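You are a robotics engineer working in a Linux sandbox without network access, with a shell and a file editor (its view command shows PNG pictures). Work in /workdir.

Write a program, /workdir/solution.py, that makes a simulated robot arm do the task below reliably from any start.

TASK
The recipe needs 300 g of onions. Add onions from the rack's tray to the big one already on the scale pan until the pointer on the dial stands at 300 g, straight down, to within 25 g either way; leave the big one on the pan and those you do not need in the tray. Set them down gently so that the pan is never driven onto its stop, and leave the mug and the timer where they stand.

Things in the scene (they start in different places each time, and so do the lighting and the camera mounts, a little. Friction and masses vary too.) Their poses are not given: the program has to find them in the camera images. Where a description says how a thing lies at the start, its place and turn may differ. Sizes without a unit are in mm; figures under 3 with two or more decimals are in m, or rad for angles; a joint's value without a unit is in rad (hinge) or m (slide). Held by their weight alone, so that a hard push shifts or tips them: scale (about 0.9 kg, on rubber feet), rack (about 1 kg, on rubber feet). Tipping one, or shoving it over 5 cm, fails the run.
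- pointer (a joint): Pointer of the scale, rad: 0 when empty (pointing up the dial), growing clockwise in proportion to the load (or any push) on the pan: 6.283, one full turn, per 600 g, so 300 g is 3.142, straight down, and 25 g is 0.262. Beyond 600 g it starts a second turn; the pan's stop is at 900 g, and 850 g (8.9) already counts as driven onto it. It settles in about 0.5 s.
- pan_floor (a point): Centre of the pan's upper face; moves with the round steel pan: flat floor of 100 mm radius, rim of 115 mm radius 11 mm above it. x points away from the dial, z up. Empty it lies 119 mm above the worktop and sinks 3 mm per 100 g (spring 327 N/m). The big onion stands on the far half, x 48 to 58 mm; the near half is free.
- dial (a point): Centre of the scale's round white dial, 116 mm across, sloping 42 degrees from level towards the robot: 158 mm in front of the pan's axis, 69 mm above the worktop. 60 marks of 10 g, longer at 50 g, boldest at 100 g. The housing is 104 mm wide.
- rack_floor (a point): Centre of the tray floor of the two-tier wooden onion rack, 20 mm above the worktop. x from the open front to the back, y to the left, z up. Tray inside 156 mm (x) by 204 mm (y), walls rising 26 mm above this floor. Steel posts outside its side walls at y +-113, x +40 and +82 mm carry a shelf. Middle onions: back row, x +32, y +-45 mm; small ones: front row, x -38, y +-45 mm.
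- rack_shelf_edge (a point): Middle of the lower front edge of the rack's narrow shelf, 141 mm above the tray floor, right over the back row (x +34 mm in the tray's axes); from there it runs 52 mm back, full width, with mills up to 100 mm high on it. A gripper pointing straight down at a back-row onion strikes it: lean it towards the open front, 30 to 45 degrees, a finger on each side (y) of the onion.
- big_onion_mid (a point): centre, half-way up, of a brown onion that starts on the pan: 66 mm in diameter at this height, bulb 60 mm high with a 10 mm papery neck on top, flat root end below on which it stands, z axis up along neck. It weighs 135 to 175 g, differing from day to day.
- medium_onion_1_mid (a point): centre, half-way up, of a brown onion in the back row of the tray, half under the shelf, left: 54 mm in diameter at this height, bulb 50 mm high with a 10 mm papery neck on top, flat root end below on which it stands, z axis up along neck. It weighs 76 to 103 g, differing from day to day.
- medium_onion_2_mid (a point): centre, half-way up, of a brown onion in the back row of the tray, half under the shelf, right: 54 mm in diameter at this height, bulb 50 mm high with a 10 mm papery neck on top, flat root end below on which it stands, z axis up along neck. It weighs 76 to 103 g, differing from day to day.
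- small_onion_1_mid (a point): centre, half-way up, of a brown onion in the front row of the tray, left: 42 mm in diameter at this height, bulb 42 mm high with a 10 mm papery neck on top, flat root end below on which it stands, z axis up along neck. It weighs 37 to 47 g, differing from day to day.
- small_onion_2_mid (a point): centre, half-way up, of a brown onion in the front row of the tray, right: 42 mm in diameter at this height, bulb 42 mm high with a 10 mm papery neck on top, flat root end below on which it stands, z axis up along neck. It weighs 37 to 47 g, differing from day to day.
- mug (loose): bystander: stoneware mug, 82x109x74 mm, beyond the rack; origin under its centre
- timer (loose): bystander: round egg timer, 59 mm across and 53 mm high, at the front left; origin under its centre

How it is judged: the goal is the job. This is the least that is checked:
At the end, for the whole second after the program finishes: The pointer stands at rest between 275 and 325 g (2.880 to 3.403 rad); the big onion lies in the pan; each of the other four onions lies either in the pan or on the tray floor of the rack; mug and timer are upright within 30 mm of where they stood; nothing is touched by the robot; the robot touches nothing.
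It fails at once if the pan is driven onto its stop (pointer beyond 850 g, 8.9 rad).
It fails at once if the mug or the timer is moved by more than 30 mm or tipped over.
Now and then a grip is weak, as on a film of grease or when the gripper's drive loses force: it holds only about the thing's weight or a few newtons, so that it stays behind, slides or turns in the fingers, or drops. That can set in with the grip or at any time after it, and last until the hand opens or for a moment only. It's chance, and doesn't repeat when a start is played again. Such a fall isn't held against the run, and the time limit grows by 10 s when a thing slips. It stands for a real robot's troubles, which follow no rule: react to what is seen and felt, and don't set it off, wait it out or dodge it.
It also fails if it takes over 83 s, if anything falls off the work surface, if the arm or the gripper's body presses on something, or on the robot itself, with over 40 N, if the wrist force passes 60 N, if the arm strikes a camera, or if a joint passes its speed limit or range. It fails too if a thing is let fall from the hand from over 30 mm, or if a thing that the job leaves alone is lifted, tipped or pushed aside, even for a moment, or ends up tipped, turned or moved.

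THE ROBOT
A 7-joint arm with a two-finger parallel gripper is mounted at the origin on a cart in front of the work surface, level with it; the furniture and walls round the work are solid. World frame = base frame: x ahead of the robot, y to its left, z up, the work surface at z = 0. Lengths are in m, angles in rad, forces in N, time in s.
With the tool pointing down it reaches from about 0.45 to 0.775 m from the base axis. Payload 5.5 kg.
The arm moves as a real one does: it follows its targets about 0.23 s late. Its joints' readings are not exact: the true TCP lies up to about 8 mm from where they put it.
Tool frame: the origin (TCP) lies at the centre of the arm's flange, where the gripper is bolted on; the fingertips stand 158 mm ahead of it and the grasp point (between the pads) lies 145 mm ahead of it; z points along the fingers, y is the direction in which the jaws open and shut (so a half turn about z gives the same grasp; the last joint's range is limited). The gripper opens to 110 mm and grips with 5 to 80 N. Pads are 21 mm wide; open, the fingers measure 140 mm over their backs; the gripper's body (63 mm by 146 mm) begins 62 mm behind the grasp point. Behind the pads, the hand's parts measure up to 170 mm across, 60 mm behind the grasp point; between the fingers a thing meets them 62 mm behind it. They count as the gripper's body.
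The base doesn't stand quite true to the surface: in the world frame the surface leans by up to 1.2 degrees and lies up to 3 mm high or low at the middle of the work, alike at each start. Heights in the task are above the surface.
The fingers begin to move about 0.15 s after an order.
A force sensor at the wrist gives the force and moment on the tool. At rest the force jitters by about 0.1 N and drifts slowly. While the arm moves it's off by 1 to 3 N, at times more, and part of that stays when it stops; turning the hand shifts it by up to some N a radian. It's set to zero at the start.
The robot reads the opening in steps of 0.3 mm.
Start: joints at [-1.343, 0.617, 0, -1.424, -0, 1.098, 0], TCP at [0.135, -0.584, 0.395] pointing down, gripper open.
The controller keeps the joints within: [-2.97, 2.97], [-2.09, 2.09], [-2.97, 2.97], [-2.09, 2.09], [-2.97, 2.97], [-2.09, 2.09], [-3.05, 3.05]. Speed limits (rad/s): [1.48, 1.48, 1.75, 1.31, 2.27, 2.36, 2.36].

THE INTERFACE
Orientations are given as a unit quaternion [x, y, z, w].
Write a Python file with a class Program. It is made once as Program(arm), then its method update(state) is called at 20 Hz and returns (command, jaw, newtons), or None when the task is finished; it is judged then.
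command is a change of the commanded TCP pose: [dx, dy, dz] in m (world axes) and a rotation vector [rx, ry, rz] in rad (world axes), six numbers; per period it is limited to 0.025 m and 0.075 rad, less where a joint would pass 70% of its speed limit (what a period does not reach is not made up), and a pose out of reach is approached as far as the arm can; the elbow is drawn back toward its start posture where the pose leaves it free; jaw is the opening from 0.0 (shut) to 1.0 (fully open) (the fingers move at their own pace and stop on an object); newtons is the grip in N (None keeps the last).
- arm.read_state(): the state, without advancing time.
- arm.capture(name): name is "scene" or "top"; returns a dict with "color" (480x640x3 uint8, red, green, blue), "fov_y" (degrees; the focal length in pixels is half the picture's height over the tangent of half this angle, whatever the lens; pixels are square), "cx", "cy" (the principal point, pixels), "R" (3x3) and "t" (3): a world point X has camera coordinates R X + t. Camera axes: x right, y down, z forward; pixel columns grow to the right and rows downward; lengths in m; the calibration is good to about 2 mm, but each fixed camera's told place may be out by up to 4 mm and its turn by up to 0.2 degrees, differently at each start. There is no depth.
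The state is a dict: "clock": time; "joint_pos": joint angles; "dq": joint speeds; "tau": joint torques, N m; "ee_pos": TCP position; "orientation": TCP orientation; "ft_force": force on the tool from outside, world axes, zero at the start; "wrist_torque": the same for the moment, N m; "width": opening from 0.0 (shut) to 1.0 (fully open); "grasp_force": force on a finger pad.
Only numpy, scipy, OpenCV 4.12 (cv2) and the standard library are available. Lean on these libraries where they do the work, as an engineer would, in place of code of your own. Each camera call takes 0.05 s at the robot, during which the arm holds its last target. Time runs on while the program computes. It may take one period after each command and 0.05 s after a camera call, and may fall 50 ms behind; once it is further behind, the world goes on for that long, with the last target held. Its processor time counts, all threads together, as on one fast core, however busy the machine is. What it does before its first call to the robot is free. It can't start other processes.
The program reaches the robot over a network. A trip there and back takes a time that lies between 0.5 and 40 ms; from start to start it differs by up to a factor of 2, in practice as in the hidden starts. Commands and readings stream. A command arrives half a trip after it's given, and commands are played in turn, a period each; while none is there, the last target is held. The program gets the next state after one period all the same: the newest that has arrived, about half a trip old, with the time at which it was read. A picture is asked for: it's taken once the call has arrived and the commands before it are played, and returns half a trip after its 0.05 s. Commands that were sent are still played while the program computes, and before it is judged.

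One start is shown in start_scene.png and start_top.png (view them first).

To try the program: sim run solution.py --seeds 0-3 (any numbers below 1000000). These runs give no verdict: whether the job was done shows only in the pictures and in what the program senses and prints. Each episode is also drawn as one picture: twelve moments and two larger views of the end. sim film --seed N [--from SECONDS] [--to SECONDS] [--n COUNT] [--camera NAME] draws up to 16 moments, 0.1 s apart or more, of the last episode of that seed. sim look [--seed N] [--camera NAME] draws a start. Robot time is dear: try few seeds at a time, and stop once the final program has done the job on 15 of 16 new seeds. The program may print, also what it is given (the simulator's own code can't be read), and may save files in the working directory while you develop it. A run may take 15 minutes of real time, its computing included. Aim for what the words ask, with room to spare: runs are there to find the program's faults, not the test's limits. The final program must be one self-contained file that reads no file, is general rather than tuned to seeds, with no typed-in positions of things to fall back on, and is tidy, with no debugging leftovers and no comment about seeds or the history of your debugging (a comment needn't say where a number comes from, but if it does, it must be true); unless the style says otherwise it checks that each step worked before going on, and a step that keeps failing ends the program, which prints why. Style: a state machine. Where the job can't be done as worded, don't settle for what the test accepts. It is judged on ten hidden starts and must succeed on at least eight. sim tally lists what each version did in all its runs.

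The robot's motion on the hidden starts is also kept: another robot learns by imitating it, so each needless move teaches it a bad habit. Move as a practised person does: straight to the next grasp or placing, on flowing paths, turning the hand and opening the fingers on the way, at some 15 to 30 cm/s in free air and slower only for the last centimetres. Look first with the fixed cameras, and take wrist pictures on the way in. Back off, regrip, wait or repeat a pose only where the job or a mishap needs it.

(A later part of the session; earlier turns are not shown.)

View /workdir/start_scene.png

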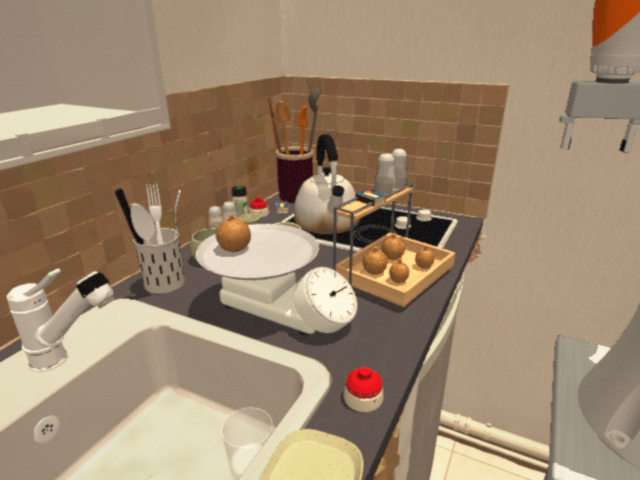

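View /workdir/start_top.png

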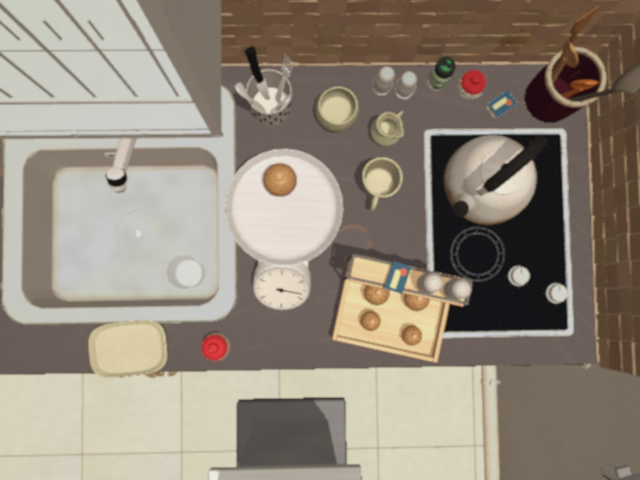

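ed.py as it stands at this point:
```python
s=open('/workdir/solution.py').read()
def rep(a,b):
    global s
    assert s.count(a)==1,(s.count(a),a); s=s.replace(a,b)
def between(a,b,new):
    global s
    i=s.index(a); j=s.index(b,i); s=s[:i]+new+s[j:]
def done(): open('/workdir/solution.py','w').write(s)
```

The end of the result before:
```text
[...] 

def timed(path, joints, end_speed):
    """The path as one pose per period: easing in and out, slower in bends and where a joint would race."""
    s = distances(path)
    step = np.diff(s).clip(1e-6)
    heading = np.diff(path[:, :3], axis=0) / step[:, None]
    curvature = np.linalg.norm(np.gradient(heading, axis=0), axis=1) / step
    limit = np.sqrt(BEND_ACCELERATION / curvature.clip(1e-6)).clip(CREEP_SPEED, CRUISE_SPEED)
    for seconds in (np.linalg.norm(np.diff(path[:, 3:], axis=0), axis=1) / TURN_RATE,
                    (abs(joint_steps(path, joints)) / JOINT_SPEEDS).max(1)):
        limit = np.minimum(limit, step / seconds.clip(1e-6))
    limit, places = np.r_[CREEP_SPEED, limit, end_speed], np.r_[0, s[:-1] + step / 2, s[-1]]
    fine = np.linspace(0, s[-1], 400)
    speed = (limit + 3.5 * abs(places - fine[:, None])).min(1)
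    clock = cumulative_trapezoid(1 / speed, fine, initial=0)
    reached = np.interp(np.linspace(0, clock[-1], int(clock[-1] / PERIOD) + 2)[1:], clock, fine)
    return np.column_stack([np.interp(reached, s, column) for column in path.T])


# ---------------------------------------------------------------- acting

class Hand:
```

```bash
cd /workdir && cat solution.py | sed -n 1,560p
```

```bash
cd /workdir && cat solution.py | sed -n 560,1100p
```

```text
"""Weigh out 300 g of onions: move onions from the rack's tray to the scale pan.

The two fixed cameras give the scale, the rack and the onions; the hand is sighted in the
same cameras just before the first grasp, which takes out the error of the joint readings.
The dial tells when an onion has touched the pan and which onion to fetch next.

A hand pose is [x, y, z, yaw, lean]: the grasp point, the heading of the fingers and their
lean from the vertical. The jaws always shut horizontally. Units are m, rad, N and grams.
"""
import itertools
from dataclasses import dataclass
from enum import Enum, auto

import cv2
import numpy as np
from scipy.integrate import cumulative_trapezoid
from scipy.interpolate import BSpline
from scipy.ndimage import map_coordinates
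from scipy.spatial.transform import Rotation

cv2.setNumThreads(1)

# The job
HIGHEST = 325
ENOUGH = 278                      # from here on, one more small onion might overshoot
ROOM_FOR_MEDIUM = 219             # below this, even the heaviest medium onion leaves a margin
MAX_FAILURES = 4                  # in a row

# The scale and the rack; heights are above the worktop
PAN_HEIGHT, PAN_RIM, PAN_FLOOR_RADIUS, PAN_RADIUS = 0.119, 0.011, 0.100, 0.116
PAN_SINK = 3e-5                   # per gram
GRAMS_PER_TURN = 600
POINTER_HEIGHT = 0.002            # above the dial's face
TRAY_BOTTOM, TRAY_FLOOR, TRAY_TOP, TRAY_WALL = 0.014, 0.020, 0.046, 0.008
TRAY_INSIDE = np.array([0.078, 0.102])
SHELF = ([0.030, -0.117, 0.161], [0.088, 0.117, 0.190])
MILLS = ([0.036, -0.113, 0.161], [0.084, 0.000, 0.270])

# The robot
PERIOD, EXPOSURE = 0.05, 0.05
GRASP_DEPTH, TIP_DEPTH, WRIST_DEPTH = 0.145, 0.158, -0.126    # along the tool's z axis
FULL_OPENING, FINGER_THICKNESS, FINGER_WIDTH = 0.110, 0.015, 0.021
HOUSING = ([-0.024, -0.073, 0.010], [0.024, 0.073, 0.078])
JOINT_AXES = np.array([[0, 0, 1], [0, 1, 0], [0, 0, 1], [0, -1, 0], [0, 0, 1], [0, 1, 0], [0, 0, 1]], float)
LINKS = (0.36, 0.42, 0, 0.40, 0, 0.126, 0)                    # each from its joint on, along z
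JOINT_SPEEDS = 0.5 * np.array([1.48, 1.48, 1.75, 1.31, 2.27, 2.36, 2.36])
SHOULDER = np.array([0, 0, LINKS[0]])
NEAREST_WRIST, FARTHEST_WRIST = 0.43, 0.79                    # from the shoulder
MOST_LEAN, MOST_SIDE_LEAN = 0.85, 0.45                        # keep the wrist off the surroundings
GRIP_FORCE, BUMP_FORCE = 20.0, 12.0
RELEASE_PLAY = 0.014                                          # opening beyond the onion's width
MOST_SLIDE = 0.022                                            # of an onion that stays in the fingers
CRUISE_SPEED, CREEP_SPEED, TURN_RATE, BEND_ACCELERATION = 0.28, 0.035, 0.9, 0.9


@dataclass(frozen=True)
class Kind:
    name: str
    radius: float
    mid_height: float
    lightest: float
    heaviest: float
    count: int

    @property
    def typical(self):
        return (self.lightest + self.heaviest) / 2


BIG = Kind("big", 0.033, 0.030, 135, 175, 1)
MEDIUM = Kind("medium", 0.027, 0.025, 76, 103, 2)
SMALL = Kind("small", 0.021, 0.021, 37, 47, 2)
KINDS = (BIG, MEDIUM, SMALL)
ONION_COUNT = sum(kind.count for kind in KINDS)


@dataclass(frozen=True)
class GraspSearch:
    turns: tuple                  # degrees from the usual heading
    leans: tuple                  # degrees from the usual lean
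    short: float                  # how far the grasp point stops short of the onion's centre
    least_gap: float


# The usual grasp first, then all headings and leans, lastly with the fingertips.
GRASP_SEARCHES = (GraspSearch((-10, 0, 10), (-5, 0, 5), 0.0, 0.003),
                  GraspSearch(tuple(range(-90, 91, 15)), tuple(range(-30, 31, 15)), 0.0, 0.003),
                  GraspSearch(tuple(range(-96, 97, 8)), tuple(range(-42, 36, 7)), 0.005, 0.0))


@dataclass(eq=False)
class Onion:
    kind: Kind
    centre: np.ndarray
    place: str                    # "pan", "tray" or "worktop"
    clearly_seen: bool = True


class Failure(Exception):
    """The job cannot go on."""


class Mishap(Exception):
    """A step went wrong, but can be tried again after a fresh look."""


# ---------------------------------------------------------------- geometry

class Frame:
    """An origin and three axes (the columns of a rotation matrix)."""

    def __init__(self, origin, axes=np.eye(3)):
        self.origin, self.axes = np.array(origin, float), axes

    @classmethod
    def upright(cls, x, y, z, yaw):
        return cls([x, y, z], Rotation.from_euler("z", yaw).as_matrix())

    @property
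    def yaw(self):
        return np.arctan2(self.axes[1, 0], self.axes[0, 0])

    def world(self, points):
        return np.asarray(points) @ self.axes.T + self.origin

    def local(self, points):
        return (np.asarray(points) - self.origin) @ self.axes

    def __mul__(self, inner):
        return Frame(self.world(inner.origin), self.axes @ inner.axes)


# In the scale's frame: x runs up the dial, y to its left, z out of its face.
DIAL = Frame([-0.158, 0, 0.069], Rotation.from_euler("y", -42, degrees=True).as_matrix())


def grid(*values):
    """All combinations of the values, one to a row."""
    return np.stack(np.meshgrid(*values, indexing="ij"), -1).reshape(-1, len(values))


def circle(radius, z, count=90):
    """Points and tangents of a level circle."""
    a = np.linspace(0, 2 * np.pi, count, endpoint=False)
    return (np.column_stack([radius * np.cos(a), radius * np.sin(a), np.full(count, z)]),
            np.column_stack([-np.sin(a), np.cos(a), np.zeros(count)]))


def box_edges(low, high, eye, outline_only=False, spacing=0.005):
    """Points and tangents on those edges of a box that face the eye."""
    corner = np.array([low, high], float)
    facing = np.array([eye < corner[0], eye > corner[1]], int)
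    points, tangents = [], []
    for axis, i, j in itertools.product(range(3), (0, 1), (0, 1)):
        a, b = (axis + 1) % 3, (axis + 2) % 3
        faces = facing[i, a] + facing[j, b]
        if faces == 1 or (faces == 2 and not outline_only):
            along = np.arange(corner[0, axis] + spacing / 2, corner[1, axis], spacing)
            points.append(np.roll(grid(along, corner[i, a], corner[j, b]), axis, 1))
            tangents.append(np.tile(np.eye(3)[axis], (len(along), 1)))
    return np.vstack(points), np.vstack(tangents)


def pan_floor(grams):
    return PAN_HEIGHT - grams * PAN_SINK


def bearing(point):
    return np.arctan2(point[..., 1], point[..., 0])


# ---------------------------------------------------------------- seeing

class View:
    """A picture with its camera. `shift` (pixels) corrects the camera's told aim."""

    def __init__(self, shot, shift=(0, 0)):
        self.color = shot["color"].astype(np.float32)
        self.camera = Frame(-shot["R"].T @ shot["t"], shot["R"].T)
        self.focal = len(self.color) / 2 / np.tan(np.radians(shot["fov_y"]) / 2)
        self.centre = np.array([shot["cx"], shot["cy"]]) + shift

    def project(self, points):
        p = self.camera.local(points)
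        return p[..., :2] / p[..., 2:] * self.focal + self.centre

    def at_height(self, pixel, z):
        ray = self.camera.axes @ np.append((pixel - self.centre) / self.focal, 1)
        return self.camera.origin + ray * (z - self.camera.origin[2]) / ray[2]

    def size(self, length, point):
        """How many pixels a length at that point spans."""
        return self.focal * length / self.camera.local(point)[2]

    def mask(self, points):
        """1 inside the convex outline of the points, 0 elsewhere."""
        hull = cv2.convexHull(np.rint(self.project(points)).astype(np.int32))
        return cv2.fillConvexPoly(np.zeros(self.color.shape[:2], np.float32), hull, 1)

    def grey(self):
        return cv2.cvtColor(self.color, cv2.COLOR_RGB2GRAY)

    def yellowness(self):
        return cv2.transform(self.color, np.array([[0.5, 0.5, -1]]))

    def redness(self):
        color = cv2.GaussianBlur(self.color, (0, 0), 0.8) + 4
        return np.log(color[..., 0] / color[..., 1])


def sample(image, pixels):
    return cv2.remap(image, pixels.astype(np.float32), None, cv2.INTER_LINEAR,
                     borderMode=cv2.BORDER_REPLICATE)


def peak(scores):
    """Place (column, row; finer than a pixel) and height of a score map's maximum."""
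    _, best, _, pixel = cv2.minMaxLoc(scores)
    patch = cv2.getRectSubPix(scores, (3, 3), pixel)
    weights = (patch - 0.6 * best).clip(0) + 1e-9
    return pixel + np.array([weights.sum(0), weights.sum(1)]) @ [-1, 0, 1] / weights.sum(), best


def ring_scores(image, radius, contrast, visible=None):
    """For each pixel, how much (up to 1) it looks like the centre of a brighter disc."""
    gx, gy = (cv2.Sobel(image, -1, *order, scale=1 / 8) for order in ((1, 0), (0, 1)))
    weight = (1 if visible is None else visible) / np.sqrt(gx * gx + gy * gy + contrast ** 2)
    y, x = np.mgrid[-int(radius) - 2:int(radius) + 3, -int(radius) - 2:int(radius) + 3]
    distance = np.hypot(x, y).clip(1)
    ring = (1.2 - abs(distance - radius)).clip(0, 1)
    ring /= ring.sum()
    inward = (cv2.filter2D(gx * weight, -1, -ring * x / distance)
              + cv2.filter2D(gy * weight, -1, -ring * y / distance))
    return inward if visible is None else inward / cv2.filter2D(visible, -1, ring).clip(0.45)


def fit_edges(outlines, to_pixels, guess, span, steps=13):
    """Search guess +- span for the parameters that lay a model's edges on the pictures' edges.

    An outline is (view, image, points, tangents), and to_pixels(parameters, view, points)
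    projects it. Returns the parameters and the mean edge strength (0 to 1).
    """
    guess, span = np.array(guess, float), np.array(span, float)
    pitch = 0.25
    offsets = np.arange(-14, 14 + pitch, pitch)
    profiles, slopes = [], []
    for view, image, points, tangents in outlines:
        pixels = to_pixels(guess, view, points)
        along = to_pixels(guess, view, points + 1e-3 * tangents) - pixels
        along /= np.linalg.norm(along, axis=1, keepdims=True)
        normal = along[:, ::-1] * [1, -1]
        across = pixels[:, None] + offsets[:, None] * normal[:, None]
        values = sum(sample(image, across + k * along[:, None]) for k in (-1, 0, 1)) / 3
        values = cv2.GaussianBlur(values, (13, 1), 2.0)
        rise = np.linalg.norm(np.atleast_3d(np.gradient(values, pitch, axis=1)), axis=2)
        profiles.append(rise / (rise + 20))
        slopes.append(np.column_stack([((to_pixels(guess + d, view, points) - pixels) * normal).sum(1)
                                       for d in np.diag(span)]))
    profiles, slopes = np.vstack(profiles), np.vstack(slopes)
    best, width = np.zeros(len(span)), 1.0
    for count in (steps, 5, 5, 5):
        trials = best + width * grid(*[np.linspace(-1, 1, count)] * len(span))
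        index = np.rint((trials @ slopes.T - offsets[0]) / pitch).astype(int)
        scores = profiles[np.arange(len(profiles)), index.clip(0, len(offsets) - 1)].mean(1)
        best, width = trials[scores.argmax()], width * 2 / (count - 1)
    return guess + best * span, scores.max()


def locate_scale(top, scene):
    """The scale's frame, and the shift that brings the scene camera into line with the top one."""
    grey = top.grey()
    z = pan_floor(BIG.typical) + PAN_RIM
    rim = circle(PAN_RADIUS, z)
    pixel, score = peak(ring_scores(grey, top.size(PAN_RADIUS, top.at_height(top.centre, z)), 4))
    if score < 0.35:
        raise Failure("the scale's pan is not to be seen")
    (x, y), _ = fit_edges([(top, top.color, *rim)], lambda p, view, q: view.project(q + [*p, 0]),
                          top.at_height(pixel, z)[:2], [0.005, 0.005])
    shift, _ = fit_edges([(scene, scene.color, *rim)], lambda p, view, q: view.project(q + [x, y, 0]) + p,
                         [0, 0], [8, 8], 17)

    def hub_contrast(yaw):
        dial = Frame.upright(x, y, 0, yaw) * DIAL
        face, hub = (sample(grey, top.project(dial.world(circle(r, POINTER_HEIGHT, 30)[0]))[None])
                     for r in (0.025, 0.003))
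        return np.sort(face[0])[6] - hub.mean()

    return Frame.upright(x, y, 0, max(np.radians(np.arange(-45, 45, 0.5)), key=hub_contrast)), shift


def locate_rack(top, scene):
    """The rack's frame, at the height of the worktop: its place from above, its height from the side."""
    half = TRAY_INSIDE + TRAY_WALL
    wood, cell = top.yellowness(), 0.004
    xs, ys = np.arange(0.25, 0.95, cell), np.arange(-0.6, 0.5, cell)
    plan = sample(wood, top.project(grid(xs, ys, TRAY_TOP)).reshape(len(xs), len(ys), 2))
    patch = grid(*[np.arange(-42, 43) * cell] * 2, 0).reshape(85, 85, 3)
    matches = []
    for yaw in np.radians(np.arange(-60, 61, 4)):
        outside = (abs(Frame.upright(0, 0, 0, yaw).local(patch)[..., :2]) - half).max(2)
        band, around = abs(outside + 0.015) < 0.015, abs(outside - 0.01) < 0.01
        (column, row), score = peak(cv2.filter2D(plan, -1, band / band.sum() - around / around.sum()))
        matches.append((score, xs[0] + row * cell, ys[0] + column * cell, yaw))
    _, x, y, yaw = max(matches)

    def outline(view, wanted):
        eye = Frame.upright(x, y, 0, yaw).local(view.camera.origin)
        points, tangents = box_edges([*-half, TRAY_BOTTOM], [*half, TRAY_TOP], eye, outline_only=True)
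        return points[wanted(points)], tangents[wanted(points)]

    for span in ([0.02, 0.012, 0.08], [0.003, 0.003, 0.02]):
        (x, y, yaw), score = fit_edges(
            [(top, wood, *outline(top, lambda q: q[:, 0] < SHELF[0][0] - 0.01))],
            lambda p, view, q: view.project(Frame.upright(p[0], p[1], 0, p[2]).world(q)), [x, y, yaw], span)
    if score < 0.25:
        raise Failure("the rack is not to be seen")
    (z, _), _ = fit_edges(
        [(scene, scene.yellowness(), *outline(scene, lambda q: q[:, 2] == TRAY_TOP))],
        lambda p, view, q: view.project(Frame.upright(x + p[1], y, p[0], yaw).world(q)), [0, 0], [0.008, 0.005])
    return Frame.upright(x, y, z, yaw)


def locate_bystanders(top, known):
    """Solids round whatever looks like the mug (its handle any way round) or the timer and is not yet known."""
    solids = []
    for image, contrast, radius, level, extent, height in (
            (top.grey(), 4, 0.041, 0.074, 0.068, 0.074),
            (top.redness().clip(0.6), 0.1, 0.027, 0.030, 0.031, 0.053)):
        size = top.size(radius, top.at_height(top.centre, level))
        scores = ring_scores(image, size, contrast)
        while (found := peak(scores))[1] > 0.5:
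            x, y, _ = top.at_height(found[0], level)
            if min(solid.distance([[x, y, 0.06]])[0] for solid in known) > 0.05:
                solids.append(Solid(Frame([x, y, 0]), [0, 0, 0], [0, 0, height], extent))
            cv2.circle(scores, np.rint(found[0]).astype(int), int(2 * size), 0, -1)
    return solids


def find_onions(top, scale, rack, grams):
    """The onions that can be seen from above: in the pan, in the tray or on the worktop nearby."""
    middle, pan_z, table_z = (scale.origin + rack.origin) / 2, pan_floor(grams), rack.origin[2]
    nearby = top.mask(middle + circle(0.3, 0)[0])
    in_pan = top.mask(scale.world(circle(PAN_FLOOR_RADIUS, pan_z + SMALL.mid_height)[0]))
    pan = top.mask(scale.world(circle(PAN_RADIUS, pan_z + PAN_RIM)[0]))
    shelf, mills = (top.mask(rack.world(grid(*zip(*box)))) for box in (SHELF, MILLS))
    uncovered = cv2.erode((1 - pan) * (1 - shelf) * (1 - mills), np.ones((3, 3)))
    redness = top.redness()
    brown = (redness > 0.2) & (redness < 0.58) & (top.color[..., 0] > 1.6 * top.color[..., 2])

    scores = {}
    for kinds, floor, visible, region in ((KINDS, pan_z, pan, in_pan),
                                          ((MEDIUM, SMALL), table_z, uncovered, nearby * (1 - in_pan))):
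        column, row, columns, rows = cv2.boundingRect(region.astype(np.uint8))
        crop = np.s_[max(row - 20, 0):row + rows + 20, max(column - 20, 0):column + columns + 20]
        for kind in kinds:
            size = top.size(0.98 * kind.radius, middle + [0, 0, floor + kind.mid_height])
            box = (int(1.4 * size) | 1,) * 2
            filled = cv2.blur(brown[crop] * visible[crop], box) > 0.6 * cv2.blur(visible[crop], box) + 0.02
            scores[kind, floor] = np.zeros_like(region)
            scores[kind, floor][crop] = ring_scores(redness[crop], size, 0.015, visible[crop]) * region[crop] * filled

    onions = []
    while scores:
        kind, floor = max(scores, key=lambda key: scores[key].max())
        pixel, score = peak(scores[kind, floor])
        if score < 0.5:
            break
        if floor == pan_z:
            place = "pan"
        elif all(abs(rack.local(top.at_height(pixel, TRAY_TOP))[:2]) < TRAY_INSIDE):
            place, floor = "tray", floor + TRAY_FLOOR
        else:
            place = "worktop"
        onions.append(Onion(kind, top.at_height(pixel, floor + kind.mid_height), place, score > 0.72))
        taken = int(top.size(kind.radius + 0.012, onions[-1].centre))
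        for other in scores.values():
            cv2.circle(other, np.rint(pixel).astype(int), taken, 0, -1)
        if sum(onion.kind is kind for onion in onions) == kind.count:
            scores = {key: value for key, value in scores.items() if key[0] is not kind}
    return onions


def hand_offset(sightings, opening):
    """Where the cameras see the hand, less where the joints put it; from pairs of view and tool frame."""
    outlines = []
    for view, tool in sightings:
        eye = tool.local(view.camera.origin)
        parts = [box_edges(*HOUSING, eye)]
        for inner in (opening / 2, -opening / 2 - FINGER_THICKNESS):
            parts.append(box_edges([-FINGER_WIDTH / 2, inner, 0.1],
                                   [FINGER_WIDTH / 2, inner + FINGER_THICKNESS, TIP_DEPTH], eye, True))
        points, tangents = (np.vstack(part) for part in zip(*parts))
        outlines.append((view, view.color, tool.world(points), tangents @ tool.axes.T))
    return fit_edges(outlines, lambda p, view, q: view.project(q + p), [0, 0, 0], [0.016] * 3, 15)


class Dial:
    """Reads the pointer in a fixed camera's pictures, against the dial's own marks.

    Lengths on the dial are in mm; angles run clockwise from its zero.
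    """

    HALF = 64                     # of the straightened picture, at 1 mm to the pixel
    ACROSS = np.arange(-5, 5.1, 0.5)

    def __init__(self, view, scale):
        span = np.arange(-self.HALF, self.HALF + 1) * 1e-3
        face, self.pixels = (
            view.project((scale * DIAL).world(grid(span, -span, height))).reshape(len(span), len(span), 2)
            for height in (0, POINTER_HEIGHT))
        ink = self.ink(view, face).clip(0, 0.4)
        angles, along = np.radians(np.arange(0, 360, 30)), np.arange(43, 51)
        self.axes, self.hub = np.eye(2), np.zeros(2)

        def boldness(hub):
            return self.strip(ink, angles[::2, None], along, 0, hub).sum()

        self.hub = max(self.HALF + grid(*[np.arange(-8, 9, 2.0)] * 2), key=boldness)
        sin, cos, radius = np.sin(angles), np.cos(angles), along.mean()
        effects = np.column_stack([-sin, cos, -radius * sin * sin, radius * cos * cos])
        for _ in range(3):
            marks = self.strip(ink, angles[:, None, None], along[:, None], self.ACROSS, self.hub).mean(1)
            marks -= marks.min(1, keepdims=True)
            weights = marks.max(1)
            up, right, tilt, slant = np.linalg.lstsq(effects * weights[:, None], self.middle(marks) * weights)[0]
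            self.hub, self.axes = self.hub + [up, right], self.axes + [[0, tilt], [slant, 0]]

    @staticmethod
    def ink(view, pixels):
        """The straightened dial: 0 on blank paper, up to 1 on thin dark lines."""
        face = sample(view.grey(), pixels)
        paper = cv2.morphologyEx(face, cv2.MORPH_CLOSE, cv2.getStructuringElement(cv2.MORPH_ELLIPSE, (15, 15)))
        return 1 - face / paper.clip(1)

    def strip(self, ink, angle, along, across, hub):
        """The ink along and across a ray from the hub."""
        sin, cos = np.sin(angle), np.cos(angle)
        points = np.stack([along * cos - across * sin, along * sin + across * cos], -1) @ self.axes.T + hub
        return map_coordinates(ink, np.moveaxis(points, -1, 0), order=1)

    def middle(self, strips):
        """Where the line lies in each cross-section."""
        darkness = strips ** 3 + 1e-9
        return darkness @ self.ACROSS / darkness.sum(1)

    def read(self, view):
        """Grams on the dial (within one turn), or None if no pointer stands out."""
        ink, along = self.ink(view, self.pixels), np.arange(10, 42)
        rays = np.median(self.strip(ink, np.radians(np.arange(360))[:, None], along, 0, self.hub), axis=1)
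        if rays.max() < 0.12:
            return None
        angle = np.radians(rays.argmax())
        middle = self.middle(self.strip(ink, angle, along[:, None], self.ACROSS, self.hub))
        slope_alone, slope_from_hub = np.polyfit(along, middle, 1)[0], middle @ along / (along @ along)
        return (angle + (slope_alone + slope_from_hub) / 2) / (2 * np.pi) % 1 * GRAMS_PER_TURN


# ---------------------------------------------------------------- planning

@dataclass
class Solid:
    """A box, widened by `radius` in its x-y plane and by `swell` all round; with `wall`, only its sides."""
    frame: Frame
    low: list
    high: list
    radius: float = 0.0
    swell: float = 0.0
    wall: float = 0.0

    def distance(self, points):
        low, high = np.array(self.low), np.array(self.high)
        x, y, z = np.abs(self.frame.local(points) - (low + high) / 2).T - (high - low)[:, None] / 2
        flat = np.sqrt(x.clip(0) ** 2 + y.clip(0) ** 2) + np.minimum(np.maximum(x, y), 0) - self.radius
        if self.wall:
            flat = abs(flat) - self.wall / 2
        return np.sqrt(flat.clip(0) ** 2 + z.clip(0) ** 2) + np.minimum(np.maximum(flat, z), 0) - self.swell


def furniture(scale, rack, grams):
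    """The worktop, the rack and the scale as solids."""
    wall, floor = TRAY_INSIDE + TRAY_WALL / 2, pan_floor(grams)
    return [
        Solid(rack, [-1, -1, -0.1], [1, 1, 0]),
        Solid(rack, [*-wall, 0], [*wall, TRAY_FLOOR]),
        Solid(rack, [*-wall, 0], [*wall, TRAY_TOP], wall=TRAY_WALL),
        *(Solid(rack, [0.040, y, 0], [0.082, y, SHELF[1][2]], 0.003) for y in (-0.113, 0.113)),
        Solid(rack, *SHELF),
        Solid(rack, *MILLS),
        Solid(scale, [-0.13, -0.052, 0], [0.08, 0.052, 0.095]),
        Solid(scale * DIAL, [0, 0, -0.06], [0, 0, 0.005], 0.063),
        Solid(scale, [0, 0, floor - 0.005], [0, 0, floor], PAN_FLOOR_RADIUS + 0.008),
        Solid(scale, [0, 0, floor + 0.003], [0, 0, floor + PAN_RIM], PAN_RADIUS - 0.004, wall=0.008)]


def onion_solid(onion):
    return Solid(Frame(onion.centre), [0, 0, 0], [0, 0, 0.007], swell=onion.kind.radius)


def hand_rotation(poses):
    return Rotation.from_euler("ZY", np.stack([poses[..., 3], np.pi - poses[..., 4]], -1))


def backed_off(poses, distance):
    """The poses drawn back along the fingers."""
    result = np.array(poses)
    result[..., :3] -= hand_rotation(result).apply([0, 0, distance])
    return result


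def wrist_distance(poses):
    return np.linalg.norm(backed_off(poses, GRASP_DEPTH - WRIST_DEPTH)[..., :3] - SHOULDER, axis=-1)


def within_reach(poses, nearest=NEAREST_WRIST):
    """The poses with no more lean than keeps the wrist away from the shoulder and the elbow off its limit."""
    length, span = GRASP_DEPTH - WRIST_DEPTH, poses[..., :3] - SHOULDER
    ahead = span[..., 0] * np.cos(poses[..., 3]) + span[..., 1] * np.sin(poses[..., 3])
    cosine = (nearest ** 2 - length ** 2 - (span ** 2).sum(-1)) / (2 * length * np.hypot(ahead, span[..., 2]))
    most = np.arccos(cosine.clip(-1, 1)) - np.arctan2(ahead, span[..., 2])
    result = np.array(poses)
    result[..., 4] = np.where(cosine > -1, np.minimum(poses[..., 4], most), poses[..., 4])
    return result


def clearances(poses, opening, solids, held=None):
    """Gap between the hand, taken as a set of balls, and each solid: a row for each pose."""
    finger = (opening + FINGER_THICKNESS) / 2
    balls = np.vstack([
        grid([-0.004, 0.004], [-finger, finger], [0.151, 0.137, 0.120, 0.103], FINGER_THICKNESS / 2),
        grid(0, [-finger - 0.012, finger + 0.012], 0.084, 0.018),
        grid([-0.016, 0.016], np.linspace(-0.065, 0.065, 7), [0.018, 0.045, 0.072], 0.017),
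        [[0, 0, -0.035, 0.058], [0, 0, WRIST_DEPTH, 0.09]],
        *([[0, 0, GRASP_DEPTH, held.radius]] if held else [])])
    points = (balls[:, :3] - [0, 0, GRASP_DEPTH]) @ hand_rotation(poses).as_matrix().transpose(0, 2, 1)
    points = (points + poses[:, None, :3]).reshape(-1, 3)
    return np.column_stack([(solid.distance(points).reshape(len(poses), -1) - balls[:, 3]).min(1)
                            for solid in solids])


def crowding(gaps):
    """A cost that grows steeply as gaps close."""
    return np.exp(-gaps / 0.007).sum(-1)


def plan_grasp(onion, search, rack, others):
    """The pose and the opening that take the onion with most room among the other solids, or None."""
    under_shelf = onion.place == "tray" and rack.local(onion.centre)[0] > 0
    heading = rack.yaw if onion.place == "tray" else bearing(onion.centre)
    lean = np.radians(32 if under_shelf else 10)
    poses = grid(*onion.centre + [0, 0, 0.001], heading + np.radians(search.turns), lean + np.radians(search.leans))
    poses = within_reach(backed_off(poses, search.short))
    usable = ((wrist_distance(poses) < FARTHEST_WRIST) & (abs(poses[:, 4]) < MOST_LEAN)
              & (abs(poses[:, 4] * np.sin(poses[:, 3] - bearing(poses))) < MOST_SIDE_LEAN))
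    usable &= clearances(poses, 2 * onion.kind.radius, others).min(1) > search.least_gap    # room to shut
    if not usable.any():
        return None
    poses, solids = poses[usable], [*others, onion_solid(onion)]
    way_in = [backed_off(poses, d) for d in np.linspace(0, 0.75 * straight_way(onion), 4)]
    options = []
    for play in (0.010, 0.013, 0.016, 0.021, 0.028):
```

```text
    for play in (0.010, 0.013, 0.016, 0.021, 0.028):
        opening = 2 * onion.kind.radius + play
        gaps = clearances(within_reach(np.vstack(way_in)), opening, solids).reshape(4, len(poses), -1).min(0)
        cost = crowding(gaps) + 0.4 * abs(poses[:, 3] - heading) + 0.8 * abs(poses[:, 4] - lean)
        options += [(cost[i], opening, i) for i in np.flatnonzero(gaps.min(1) > search.least_gap)]
    if not options:
        return None
    _, opening, best = min(options)
    return poses[best], opening


def straight_way(onion):
    """How far from the onion the hand moves along its fingers: further where it lies low between things."""
    return 0.16 if onion.place == "worktop" else 0.09


def plan_placing(kind, number, lean, height, scale, solids):
    """The pose that stands an onion on a free part of the pan. They go round its near half from the left."""
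    angle = np.radians(118 + 75 * number)
    usual = 0.057 * np.array([np.cos(angle), np.sin(angle)])
    spots = grid(*[np.arange(-0.072, 0.073, 0.009)] * 2, height)
    spots = spots[np.hypot(spots[:, 0], spots[:, 1]) < PAN_FLOOR_RADIUS - kind.radius]
    room = np.min([solid.distance(scale.world(spots)) for solid in solids], 0).clip(0, kind.mid_height)
    spots = spots[np.argsort(np.linalg.norm(spots[:, :2] - usual, axis=1) - 20 * room)[:60]]
    turns = np.repeat(np.radians([-15, 0, 15]), len(spots))
    spots = np.tile(spots, (3, 1))
    points = scale.world(spots)
    poses = within_reach(np.column_stack([points, bearing(points) + turns, np.full_like(turns, lean)]))
    cost = (crowding(clearances(poses, 2 * kind.radius + RELEASE_PLAY, solids, kind)) + 0.6 * abs(turns)
            + 15 * np.linalg.norm(spots[:, :2] - usual, axis=1) + 100 * (wrist_distance(poses) > FARTHEST_WRIST))
    return poses[cost.argmin()]


def curve(controls, count=60):
    """A smooth run of poses from the first control pose to the last, rounding those between."""
    controls = np.array(controls)
    controls[1:-1] = within_reach(controls[1:-1], NEAREST_WRIST + 0.005)
    degree = min(2, len(controls) - 1)
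    knots = np.r_[[0] * degree, np.linspace(0, 1, len(controls) - degree + 1), [1] * degree]
    return within_reach(BSpline(knots, controls, degree)(np.linspace(0, 1, count)), NEAREST_WRIST - 0.003)


def distances(path):
    return np.r_[0, np.linalg.norm(np.diff(path[:, :3], axis=0), axis=1).cumsum()]


def plan_path(leaving, arriving, opening, solids, held=None):
    """The shortest roomy curve that starts along the poses `leaving` and ends along `arriving`."""
    candidates = []
    for share, inward, up in grid([0.2, 0.5, 0.8], [0, 0.025, 0.05, 0.08], [0, 0.025, 0.05, 0.08, 0.12, 0.18, 0.25]):
        via = leaving[-1] + share * (arriving[0] - leaving[-1])
        via[:3] += [-inward * np.cos(bearing(via)), -inward * np.sin(bearing(via)), up]
        controls = [*leaving, via, *arriving]
        legs = np.linalg.norm(np.diff(controls, axis=0)[:, :3], axis=1)
        candidates.append((legs.sum() + 0.05 * abs(share - 0.5), controls))
    best = (np.inf, None, None)
    for length, controls in sorted(candidates, key=lambda candidate: candidate[0]):
        if length > best[0]:
            break
        path = curve(controls)
        s = distances(path)
        checked = np.searchsorted(s, np.linspace(0.2, 0.8, 3) * s[-1] if s[-1] < 0.08
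                                  else np.arange(0.035, s[-1] - 0.02, 0.015))
        gaps = clearances(path[checked], opening, solids, held).min(1)
        wanted = (0.2 * np.minimum(s, s[-1] - s)[checked]).clip(0, 0.02)
        cost = length + 12 * (wanted - gaps).clip(0).max()
        if cost < best[0]:
            best = (cost, path, gaps.min())
    if best[2] < -0.002:
        raise Failure("there is no free way for the hand")
    return best[1]


def joint_steps(path, joints):
    """The least joint motion for each step along the path, starting from these joint angles."""
    turns = (hand_rotation(path[1:]) * hand_rotation(path[:-1]).inv()).as_rotvec()
    steps = []
    for motion in np.hstack([np.diff(path[:, :3], axis=0), turns]):
        link, origins, axes = Frame(np.zeros(3)), [], []
        for axis, angle, length in zip(JOINT_AXES, joints, LINKS):
            origins.append(link.origin)
            axes.append(link.axes @ axis)
            turn = cv2.Rodrigues(axis * angle)[0]
            link *= Frame(length * turn[:, 2], turn)
        jacobian = np.hstack([np.cross(axes, link.world([0, 0, GRASP_DEPTH]) - origins), axes]).T
        steps.append(np.linalg.lstsq(jacobian, motion)[0])
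        joints = joints + steps[-1]
    return np.array(steps)


def timed(path, joints, end_speed):
    """The path as one pose per period: easing in and out, slower in bends and where a joint would race."""
    s = distances(path)
    step = np.diff(s).clip(1e-6)
    heading = np.diff(path[:, :3], axis=0) / step[:, None]
    curvature = np.linalg.norm(np.gradient(heading, axis=0), axis=1) / step
    limit = np.sqrt(BEND_ACCELERATION / curvature.clip(1e-6)).clip(CREEP_SPEED, CRUISE_SPEED)
    for seconds in (np.linalg.norm(np.diff(path[:, 3:], axis=0), axis=1) / TURN_RATE,
                    (abs(joint_steps(path, joints)) / JOINT_SPEEDS).max(1)):
        limit = np.minimum(limit, step / seconds.clip(1e-6))
    limit, places = np.r_[CREEP_SPEED, limit, end_speed], np.r_[0, s[:-1] + step / 2, s[-1]]
    fine = np.linspace(0, s[-1], 400)
    speed = (limit + 3.5 * abs(places - fine[:, None])).min(1)
    clock = cumulative_trapezoid(1 / speed, fine, initial=0)
    reached = np.interp(np.linspace(0, clock[-1], int(clock[-1] / PERIOD) + 2)[1:], clock, fine)
    return np.column_stack([np.interp(reached, s, column) for column in path.T])


# ---------------------------------------------------------------- acting

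class Hand:
    """Turns poses in the cameras' frame into commands, one for each period."""

    def __init__(self, state):
        self.state = state
        self.offset = np.zeros(3)
        self.opening = FULL_OPENING
        self.take_stock()

    @staticmethod
    def tool(state):
        return Frame(state["ee_pos"], Rotation.from_quat(state["orientation"]).as_matrix())

    def position(self, tool=None):
        """The grasp point as measured, now or for the given tool frame."""
        return (tool or self.tool(self.state)).world([0, 0, GRASP_DEPTH]) + self.offset

    def width(self):
        return self.state["width"] * FULL_OPENING

    def take_stock(self):
        """With the arm at rest, take its measured pose as the commanded one."""
        tool = self.tool(self.state)
        self.target = tool.origin, Rotation.from_matrix(tool.axes)
        yaw = np.arctan2(-tool.axes[0, 1], tool.axes[1, 1])
        self.pose = np.r_[self.position(), yaw, np.arctan2(-tool.axes[2, 0], -tool.axes[2, 2])]

    def correct(self, offset):
        self.pose = self.pose + np.r_[offset - self.offset, 0, 0]
        self.offset = offset

    def command(self, pose):
        rotation = hand_rotation(pose)
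        origin = pose[:3] - self.offset - rotation.apply([0, 0, GRASP_DEPTH])
        change = np.r_[origin - self.target[0], (rotation * self.target[1].inv()).as_rotvec()]
        self.pose, self.target = pose, (origin, rotation)
        return change, self.opening / FULL_OPENING, GRIP_FORCE

    def wait(self, seconds, until=lambda: False):
        """Hold still; returns whether `until` came true in time."""
        end = self.state["clock"] + seconds
        while not until():
            if self.state["clock"] >= end:
                return False
            yield self.command(self.pose)
        return True

    def open_to(self, opening):
        self.opening = opening
        if not (yield from self.wait(1.5, lambda: self.width() > opening - 0.004)):
            raise Mishap("the fingers did not open")

    def guarded(self, path, end_speed=CREEP_SPEED):
        """The path's poses, one for each period, for as long as the hand bumps into nothing."""
        limit = max(BUMP_FORCE, np.linalg.norm(self.state["ft_force"]) + 5)
        for pose in timed(path, self.state["joint_pos"], end_speed):
            if np.linalg.norm(self.state["ft_force"]) > limit:
                self.pose = np.r_[self.position(), self.pose[3:]]
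                raise Mishap("the hand bumped into something")
            yield pose

    def follow(self, path, end_speed=CREEP_SPEED):
        for pose in self.guarded(path, end_speed):
            yield self.command(pose)

    def withdraw(self):
        """Draw the fingers back until they are clear of an onion between them."""
        yield from self.follow(curve([self.pose, backed_off(self.pose, 0.06)]), end_speed=0.08)


class State(Enum):
    LOOK = auto()
    CHOOSE = auto()
    REACH = auto()
    SIGHT_HAND = auto()
    GRIP = auto()
    CARRY = auto()
    PUT_BACK = auto()
    SET_DOWN = auto()
    RELEASE = auto()
    WEIGH = auto()
    RECOVER = auto()
    LOOK_AGAIN = auto()
    DONE = auto()


class Program:
    """The state machine. Each state is a generator that yields commands and returns the next state."""

    def __init__(self, arm):
        self.arm = arm
        self.hand = self.steps = None
        self.scale = self.rack = self.dial = self.scene_shift = self.grams = None
        self.onions, self.bystanders = [], []
        self.onion = self.grasp = self.grasp_opening = self.held_width = self.spot = self.carry_path = None
        self.hand_sighted = self.holding = False
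        self.failures, self.mishap = 0, None

    def update(self, state):
        if self.steps is None:
            self.hand, self.steps = Hand(state), self.run()
        self.hand.state = state
        return next(self.steps, None)

    def run(self):
        handlers = {State.LOOK: self.look, State.CHOOSE: self.choose, State.REACH: self.reach,
                    State.SIGHT_HAND: self.sight_hand, State.GRIP: self.grip, State.CARRY: self.carry,
                    State.PUT_BACK: self.put_back, State.SET_DOWN: self.set_down, State.RELEASE: self.release,
                    State.WEIGH: self.weigh, State.RECOVER: self.recover, State.LOOK_AGAIN: self.look_again}
        state = State.LOOK
        while state is not State.DONE:
            try:
                state = yield from handlers[state]()
            except Mishap as mishap:
                self.mishap, state = f"{state.name}: {mishap}", State.RECOVER
            except Failure as failure:
                self.report(f"giving up in {state.name}: {failure}")
                return
        self.report(f"done, the dial shows {self.grams:.0f} g")

    # -- helpers

    def report(self, text):
        print(f"{self.hand.state['clock']:5.1f} s  {text}")

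    def note_failure(self, why):
        self.report(why)
        self.failures += 1
        if self.failures > MAX_FAILURES:
            raise Failure(f"{self.failures} tries in a row went wrong")

    def view(self, name):
        return View(self.arm.capture(name), self.scene_shift if name == "scene" else (0, 0))

    def view_with_tool(self, name):
        """A picture, and the tool's measured frame at the moment it was taken."""
        before, view, after = self.arm.read_state(), self.view(name), self.arm.read_state()
        early, late = Hand.tool(before), Hand.tool(after)
        share = EXPOSURE / max(after["clock"] - before["clock"], EXPOSURE)
        turn = Rotation.from_matrix(early.axes @ late.axes.T) ** share
        return view, Frame(late.origin + share * (early.origin - late.origin), turn.as_matrix() @ late.axes)

    def find_onions(self):
        return find_onions(self.view("top"), self.scale, self.rack, self.grams)

    def solids(self, without=None):
        return (furniture(self.scale, self.rack, self.grams) + self.bystanders
                + [onion_solid(onion) for onion in self.onions if onion is not without])

    def steady_reading(self):
        """The dial's reading once two pictures in a row agree."""
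        last = None
        for _ in range(20):
            grams = self.dial.read(self.view("scene"))
            if grams is not None and last is not None and abs(grams - last) < 1.5:
                return (grams + last) / 2
            last = grams
            yield self.hand.command(self.hand.pose)
        raise Failure("the pointer cannot be read or does not come to rest")

    def check_hold(self):
        if self.hand.width() < self.onion.kind.radius:
            self.holding = False
            raise Mishap(f"the {self.onion.kind.name} onion slipped out")

    def pick_from(self, onions):
        """Settle on an onion and its grasp: clearly seen, easy to take and near the scale, in that order."""
        onions = sorted(onions, key=lambda onion: np.linalg.norm(onion.centre - self.scale.origin))
        for clear, search, onion in itertools.product((True, False), GRASP_SEARCHES, onions):
            if onion.clearly_seen == clear:
                if plan := plan_grasp(onion, search, self.rack, self.solids(without=onion)):
                    self.onion, (self.grasp, self.grasp_opening) = onion, plan
                    return True
        return False

    def update_pan(self):
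        """Onions set on the pan may have rolled: take their places from a new picture if it shows them all."""
        known = [onion for onion in self.onions if onion.place == "pan"]
        if len(known) > 1:
            seen = [onion for onion in self.find_onions() if onion.place == "pan"]
            if len(seen) == len(known):
                self.onions = [onion for onion in self.onions if onion.place != "pan"] + seen

    def plan_carry(self, leaving):
        kind, solids = self.onion.kind, self.solids(without=self.onion)
        height = pan_floor(self.grams) + kind.mid_height + self.grasp[2] - self.onion.centre[2]
        added = sum(onion.place == "pan" and onion.kind is not BIG for onion in self.onions)
        self.spot = plan_placing(kind, added, max(self.grasp[4], 0), height, self.scale, solids)
        self.carry_path = plan_path(leaving, [self.spot + [0, 0, up, 0, 0] for up in (0.05, 0.008)],
                                    2 * kind.radius, solids, kind)

    # -- states

    def look(self):
        """Find the scale, the rack, the bystanders and the onions, and read the dial."""
        top, shot = View(self.arm.capture("top")), self.arm.capture("scene")
        self.scale, self.scene_shift = locate_scale(top, View(shot))
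        scene = View(shot, self.scene_shift)
        self.rack = locate_rack(top, scene)
        self.bystanders = locate_bystanders(top, furniture(self.scale, self.rack, BIG.typical))
        self.dial = Dial(scene, self.scale)
        self.grams = yield from self.steady_reading()
        self.onions = find_onions(top, self.scale, self.rack, self.grams)
        self.report(f"{len(self.onions)} onions seen, the dial shows {self.grams:.0f} g")
        return State.CHOOSE

    def choose(self):
        """An onion that fell on the worktop, else the biggest that cannot overshoot."""
        if self.grams > HIGHEST:
            raise Failure(f"there is too much on the pan: {self.grams:.0f} g")
        strays = [onion for onion in self.onions if onion.place == "worktop" and onion.clearly_seen]
        in_tray = [onion for onion in self.onions if onion.place == "tray"]
        if self.grams >= ENOUGH and not strays:
            if sum(onion.place != "worktop" for onion in self.onions) < ONION_COUNT:
                raise Failure(f"the dial shows {self.grams:.0f} g, but not every onion can be found")
            return State.DONE
        smalls_can_do = self.grams + SMALL.heaviest * sum(onion.kind is SMALL for onion in in_tray) > ENOUGH
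        for kind, useful in ((MEDIUM, self.grams < ROOM_FOR_MEDIUM),
                             (SMALL, self.grams < ENOUGH and (smalls_can_do or strays))):
            if useful and self.pick_from([onion for onion in strays or in_tray if onion.kind is kind]):
                self.hand.opening = self.grasp_opening
                yield self.hand.command(self.hand.pose)
                return State.REACH
        raise Failure("the onion on the worktop cannot be put on the pan" if strays
                      else f"no suitable onion can be grasped, the dial shows {self.grams:.0f} g")

    def reach(self):
        """Go to the onion; the first time only to just short of it."""
        way_in = (straight_way(self.onion), 0.04, 0) if self.hand_sighted else (0.11, 0.06)
        path = plan_path([self.hand.pose], [within_reach(backed_off(self.grasp, d)) for d in way_in],
                         self.hand.opening, self.solids())
        yield from self.hand.follow(path)
        return State.GRIP if self.hand_sighted else State.SIGHT_HAND

    def sight_hand(self):
        """Measure the hand's true place in the cameras and go on to the onion."""
        for _ in range(3):
            sightings = [self.view_with_tool(name) for name in ("top", "scene")]
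            offset, score = hand_offset(sightings, self.hand.width())
            if score > 0.22:
                break
            yield from self.hand.wait(0.2)
        else:
            raise Failure("the hand cannot be made out in the pictures")
        self.hand.correct(offset)
        self.hand_sighted = True
        way_in = [backed_off(self.grasp, d) for d in (0.042, 0.025, 0)]
        yield from self.hand.follow(curve([self.hand.pose, *way_in]))
        return State.GRIP

    def grip(self):
        """Shut the fingers, planning the way to the pan meanwhile. A weak grip is taken afresh."""
        hand, kind = self.hand, self.onion.kind
        if not (yield from hand.wait(1.0, lambda: np.linalg.norm(hand.position() - self.grasp[:3]) < 0.004)):
            raise Mishap("the hand did not get to the onion")
        hand.opening = 0.0
        yield hand.command(hand.pose)
        self.update_pan()
        self.plan_carry([backed_off(self.grasp, d) for d in (0, 0.025, straight_way(self.onion))])
        firm = yield from hand.wait(0.7, lambda: hand.state["grasp_force"] > 0.8 * GRIP_FORCE)
        self.held_width = hand.width()
        if not -0.008 < self.held_width - 2 * kind.radius < 0.014:
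            raise Mishap(f"the fingers shut to {self.held_width * 1000:.0f} mm on the {kind.name} onion")
        if not firm:
            self.note_failure("the grip is weak")
            yield from hand.open_to(self.grasp_opening)
            return State.GRIP
        self.holding = True
        return State.CARRY

    def carry(self):
        """Take the onion to just over the pan; higher if it slides to the fingertips on the way."""
        hand, extra = self.hand, 0.0
        for pose in hand.guarded(self.carry_path):
            self.check_hold()
            over_tray = self.onion.place == "tray" and abs(self.rack.local(pose[:3])[1]) < TRAY_INSIDE[1]
            if over_tray and hand.state["grasp_force"] < 0.4 * GRIP_FORCE:
                return State.PUT_BACK
            if extra or abs(hand.width() - self.held_width) > 0.0012:
                extra = min(extra + 0.004, MOST_SLIDE)
            yield hand.command(pose + [0, 0, extra, 0, 0])
        return State.SET_DOWN

    def put_back(self):
        """The grip gave way over the tray: take the onion back the way it came and grip it afresh."""
        hand = self.hand
        self.note_failure("the grip went weak")
        passed = np.linalg.norm(self.carry_path[:, :3] - hand.pose[:3], axis=1).argmin()
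        for pose in hand.guarded(np.vstack([hand.pose, self.carry_path[:max(passed, 1)][::-1], self.grasp])):
            self.check_hold()
            yield hand.command(pose)
        self.holding = False
        yield from hand.open_to(self.grasp_opening)
        return State.GRIP

    def set_down(self):
        """Lower the onion until the pointer starts to move, then by as much as its weight sinks the pan."""
        hand = self.hand
        while hand.position()[2] > self.spot[2] - 0.012:
            self.check_hold()
            view, tool = self.view_with_tool("scene")
            reading = self.dial.read(view)
            load = 0 if reading is None else (reading - self.grams + 50) % GRAMS_PER_TURN - 50
            if load > 12:
                z = hand.position(tool)[2] - (self.onion.kind.typical - min(load, 250)) * PAN_SINK
                yield hand.command(np.r_[hand.pose[:2], z, hand.pose[3:]])
                return State.RELEASE
            z = max(hand.pose[2] - 0.0025, self.spot[2] - 0.014)
            yield hand.command(np.r_[hand.pose[:2], z, hand.pose[3:]])
        raise Mishap("the pointer did not answer to the onion")

    def release(self):
        """Open the fingers a little and draw them clear."""
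        hand = self.hand
        self.holding = False
        self.onion.centre, self.onion.place = self.spot[:3], "pan"
        yield from hand.open_to(max(self.held_width, 2 * self.onion.kind.radius) + RELEASE_PLAY)
        yield from hand.withdraw()
        return State.WEIGH

    def weigh(self):
        """Check that the dial has risen by one such onion."""
        kind, before = self.onion.kind, self.grams
        self.grams = yield from self.steady_reading()
        if not kind.lightest - 8 < self.grams - before < kind.heaviest + 8:
            raise Mishap(f"the dial went from {before:.0f} to {self.grams:.0f} g with a {kind.name} onion")
        self.report(f"{kind.name} onion added, the dial shows {self.grams:.0f} g")
        self.failures = 0
        return State.CHOOSE

    def recover(self):
        """Come to rest. Carry on with an onion that is still held; else open and draw the fingers clear."""
        hand = self.hand
        yield from hand.wait(0.5)
        hand.take_stock()
        self.note_failure(self.mishap)
        if self.holding:
            self.check_hold()
            self.plan_carry([hand.pose, backed_off(hand.pose, 0.04)])
            return State.CARRY
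        yield from hand.open_to(max(hand.width(), 2 * self.onion.kind.radius + RELEASE_PLAY))
        if clearances(hand.pose[None], hand.opening, self.solids()).min() < 0.012:
            yield from hand.withdraw()
        return State.LOOK_AGAIN

    def look_again(self):
        """Find the onions afresh once they lie still, moving aside if the arm may hide one."""
        hand = self.hand
        self.onions = self.find_onions()
        if sum(onion.clearly_seen for onion in self.onions) < ONION_COUNT:
            yaw = bearing(self.rack.origin) - 0.25
            aside = np.array([0.49 * np.cos(yaw), 0.49 * np.sin(yaw), 0.22, yaw, 0])
            if np.linalg.norm(hand.pose - aside) > 0.02:
                path = plan_path([hand.pose], [aside], hand.opening, self.solids())
                yield from hand.follow(path, end_speed=0.08)
        for _ in range(12):
            yield from hand.wait(0.25)
            earlier, self.onions = self.onions, self.find_onions()
            if all(any(np.linalg.norm(onion.centre - other.centre) < 0.0015 for other in earlier)
                   for onion in self.onions):
                break
        self.grams = yield from self.steady_reading()
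        self.report(", ".join(f"{onion.kind.name}: {onion.place}" for onion in self.onions))
        return State.CHOOSE
```

```bash
cd /workdir && python3 - <<'E'
from ed import *
rep("""        self.axes, self.hub = np.eye(2), np.zeros(2)
""","""        self.axes = np.eye(2)
""")
rep("""        effects = np.column_stack(""","""        # How far each mark moves sideways for a shift of the hub (up, right) and a skew of the axes.
        effects = np.column_stack(""")
rep("""    balls = np.vstack([
""","""    balls = np.vstack([           # x, y, z and radius of: fingers, knuckles, housing, wrist, held onion
""")
rep('''"""The worktop, the rack and the scale as solids."""''','''"""As solids: the worktop; the rack's floor, walls, posts, shelf and mills; the scale's body, dial and pan."""''')
done()
E
awk 'length>120' solution.py; python3 -m pyflakes solution.py; python3 t8.py | grep -c "^medium\|^small"
```

```text
108
```

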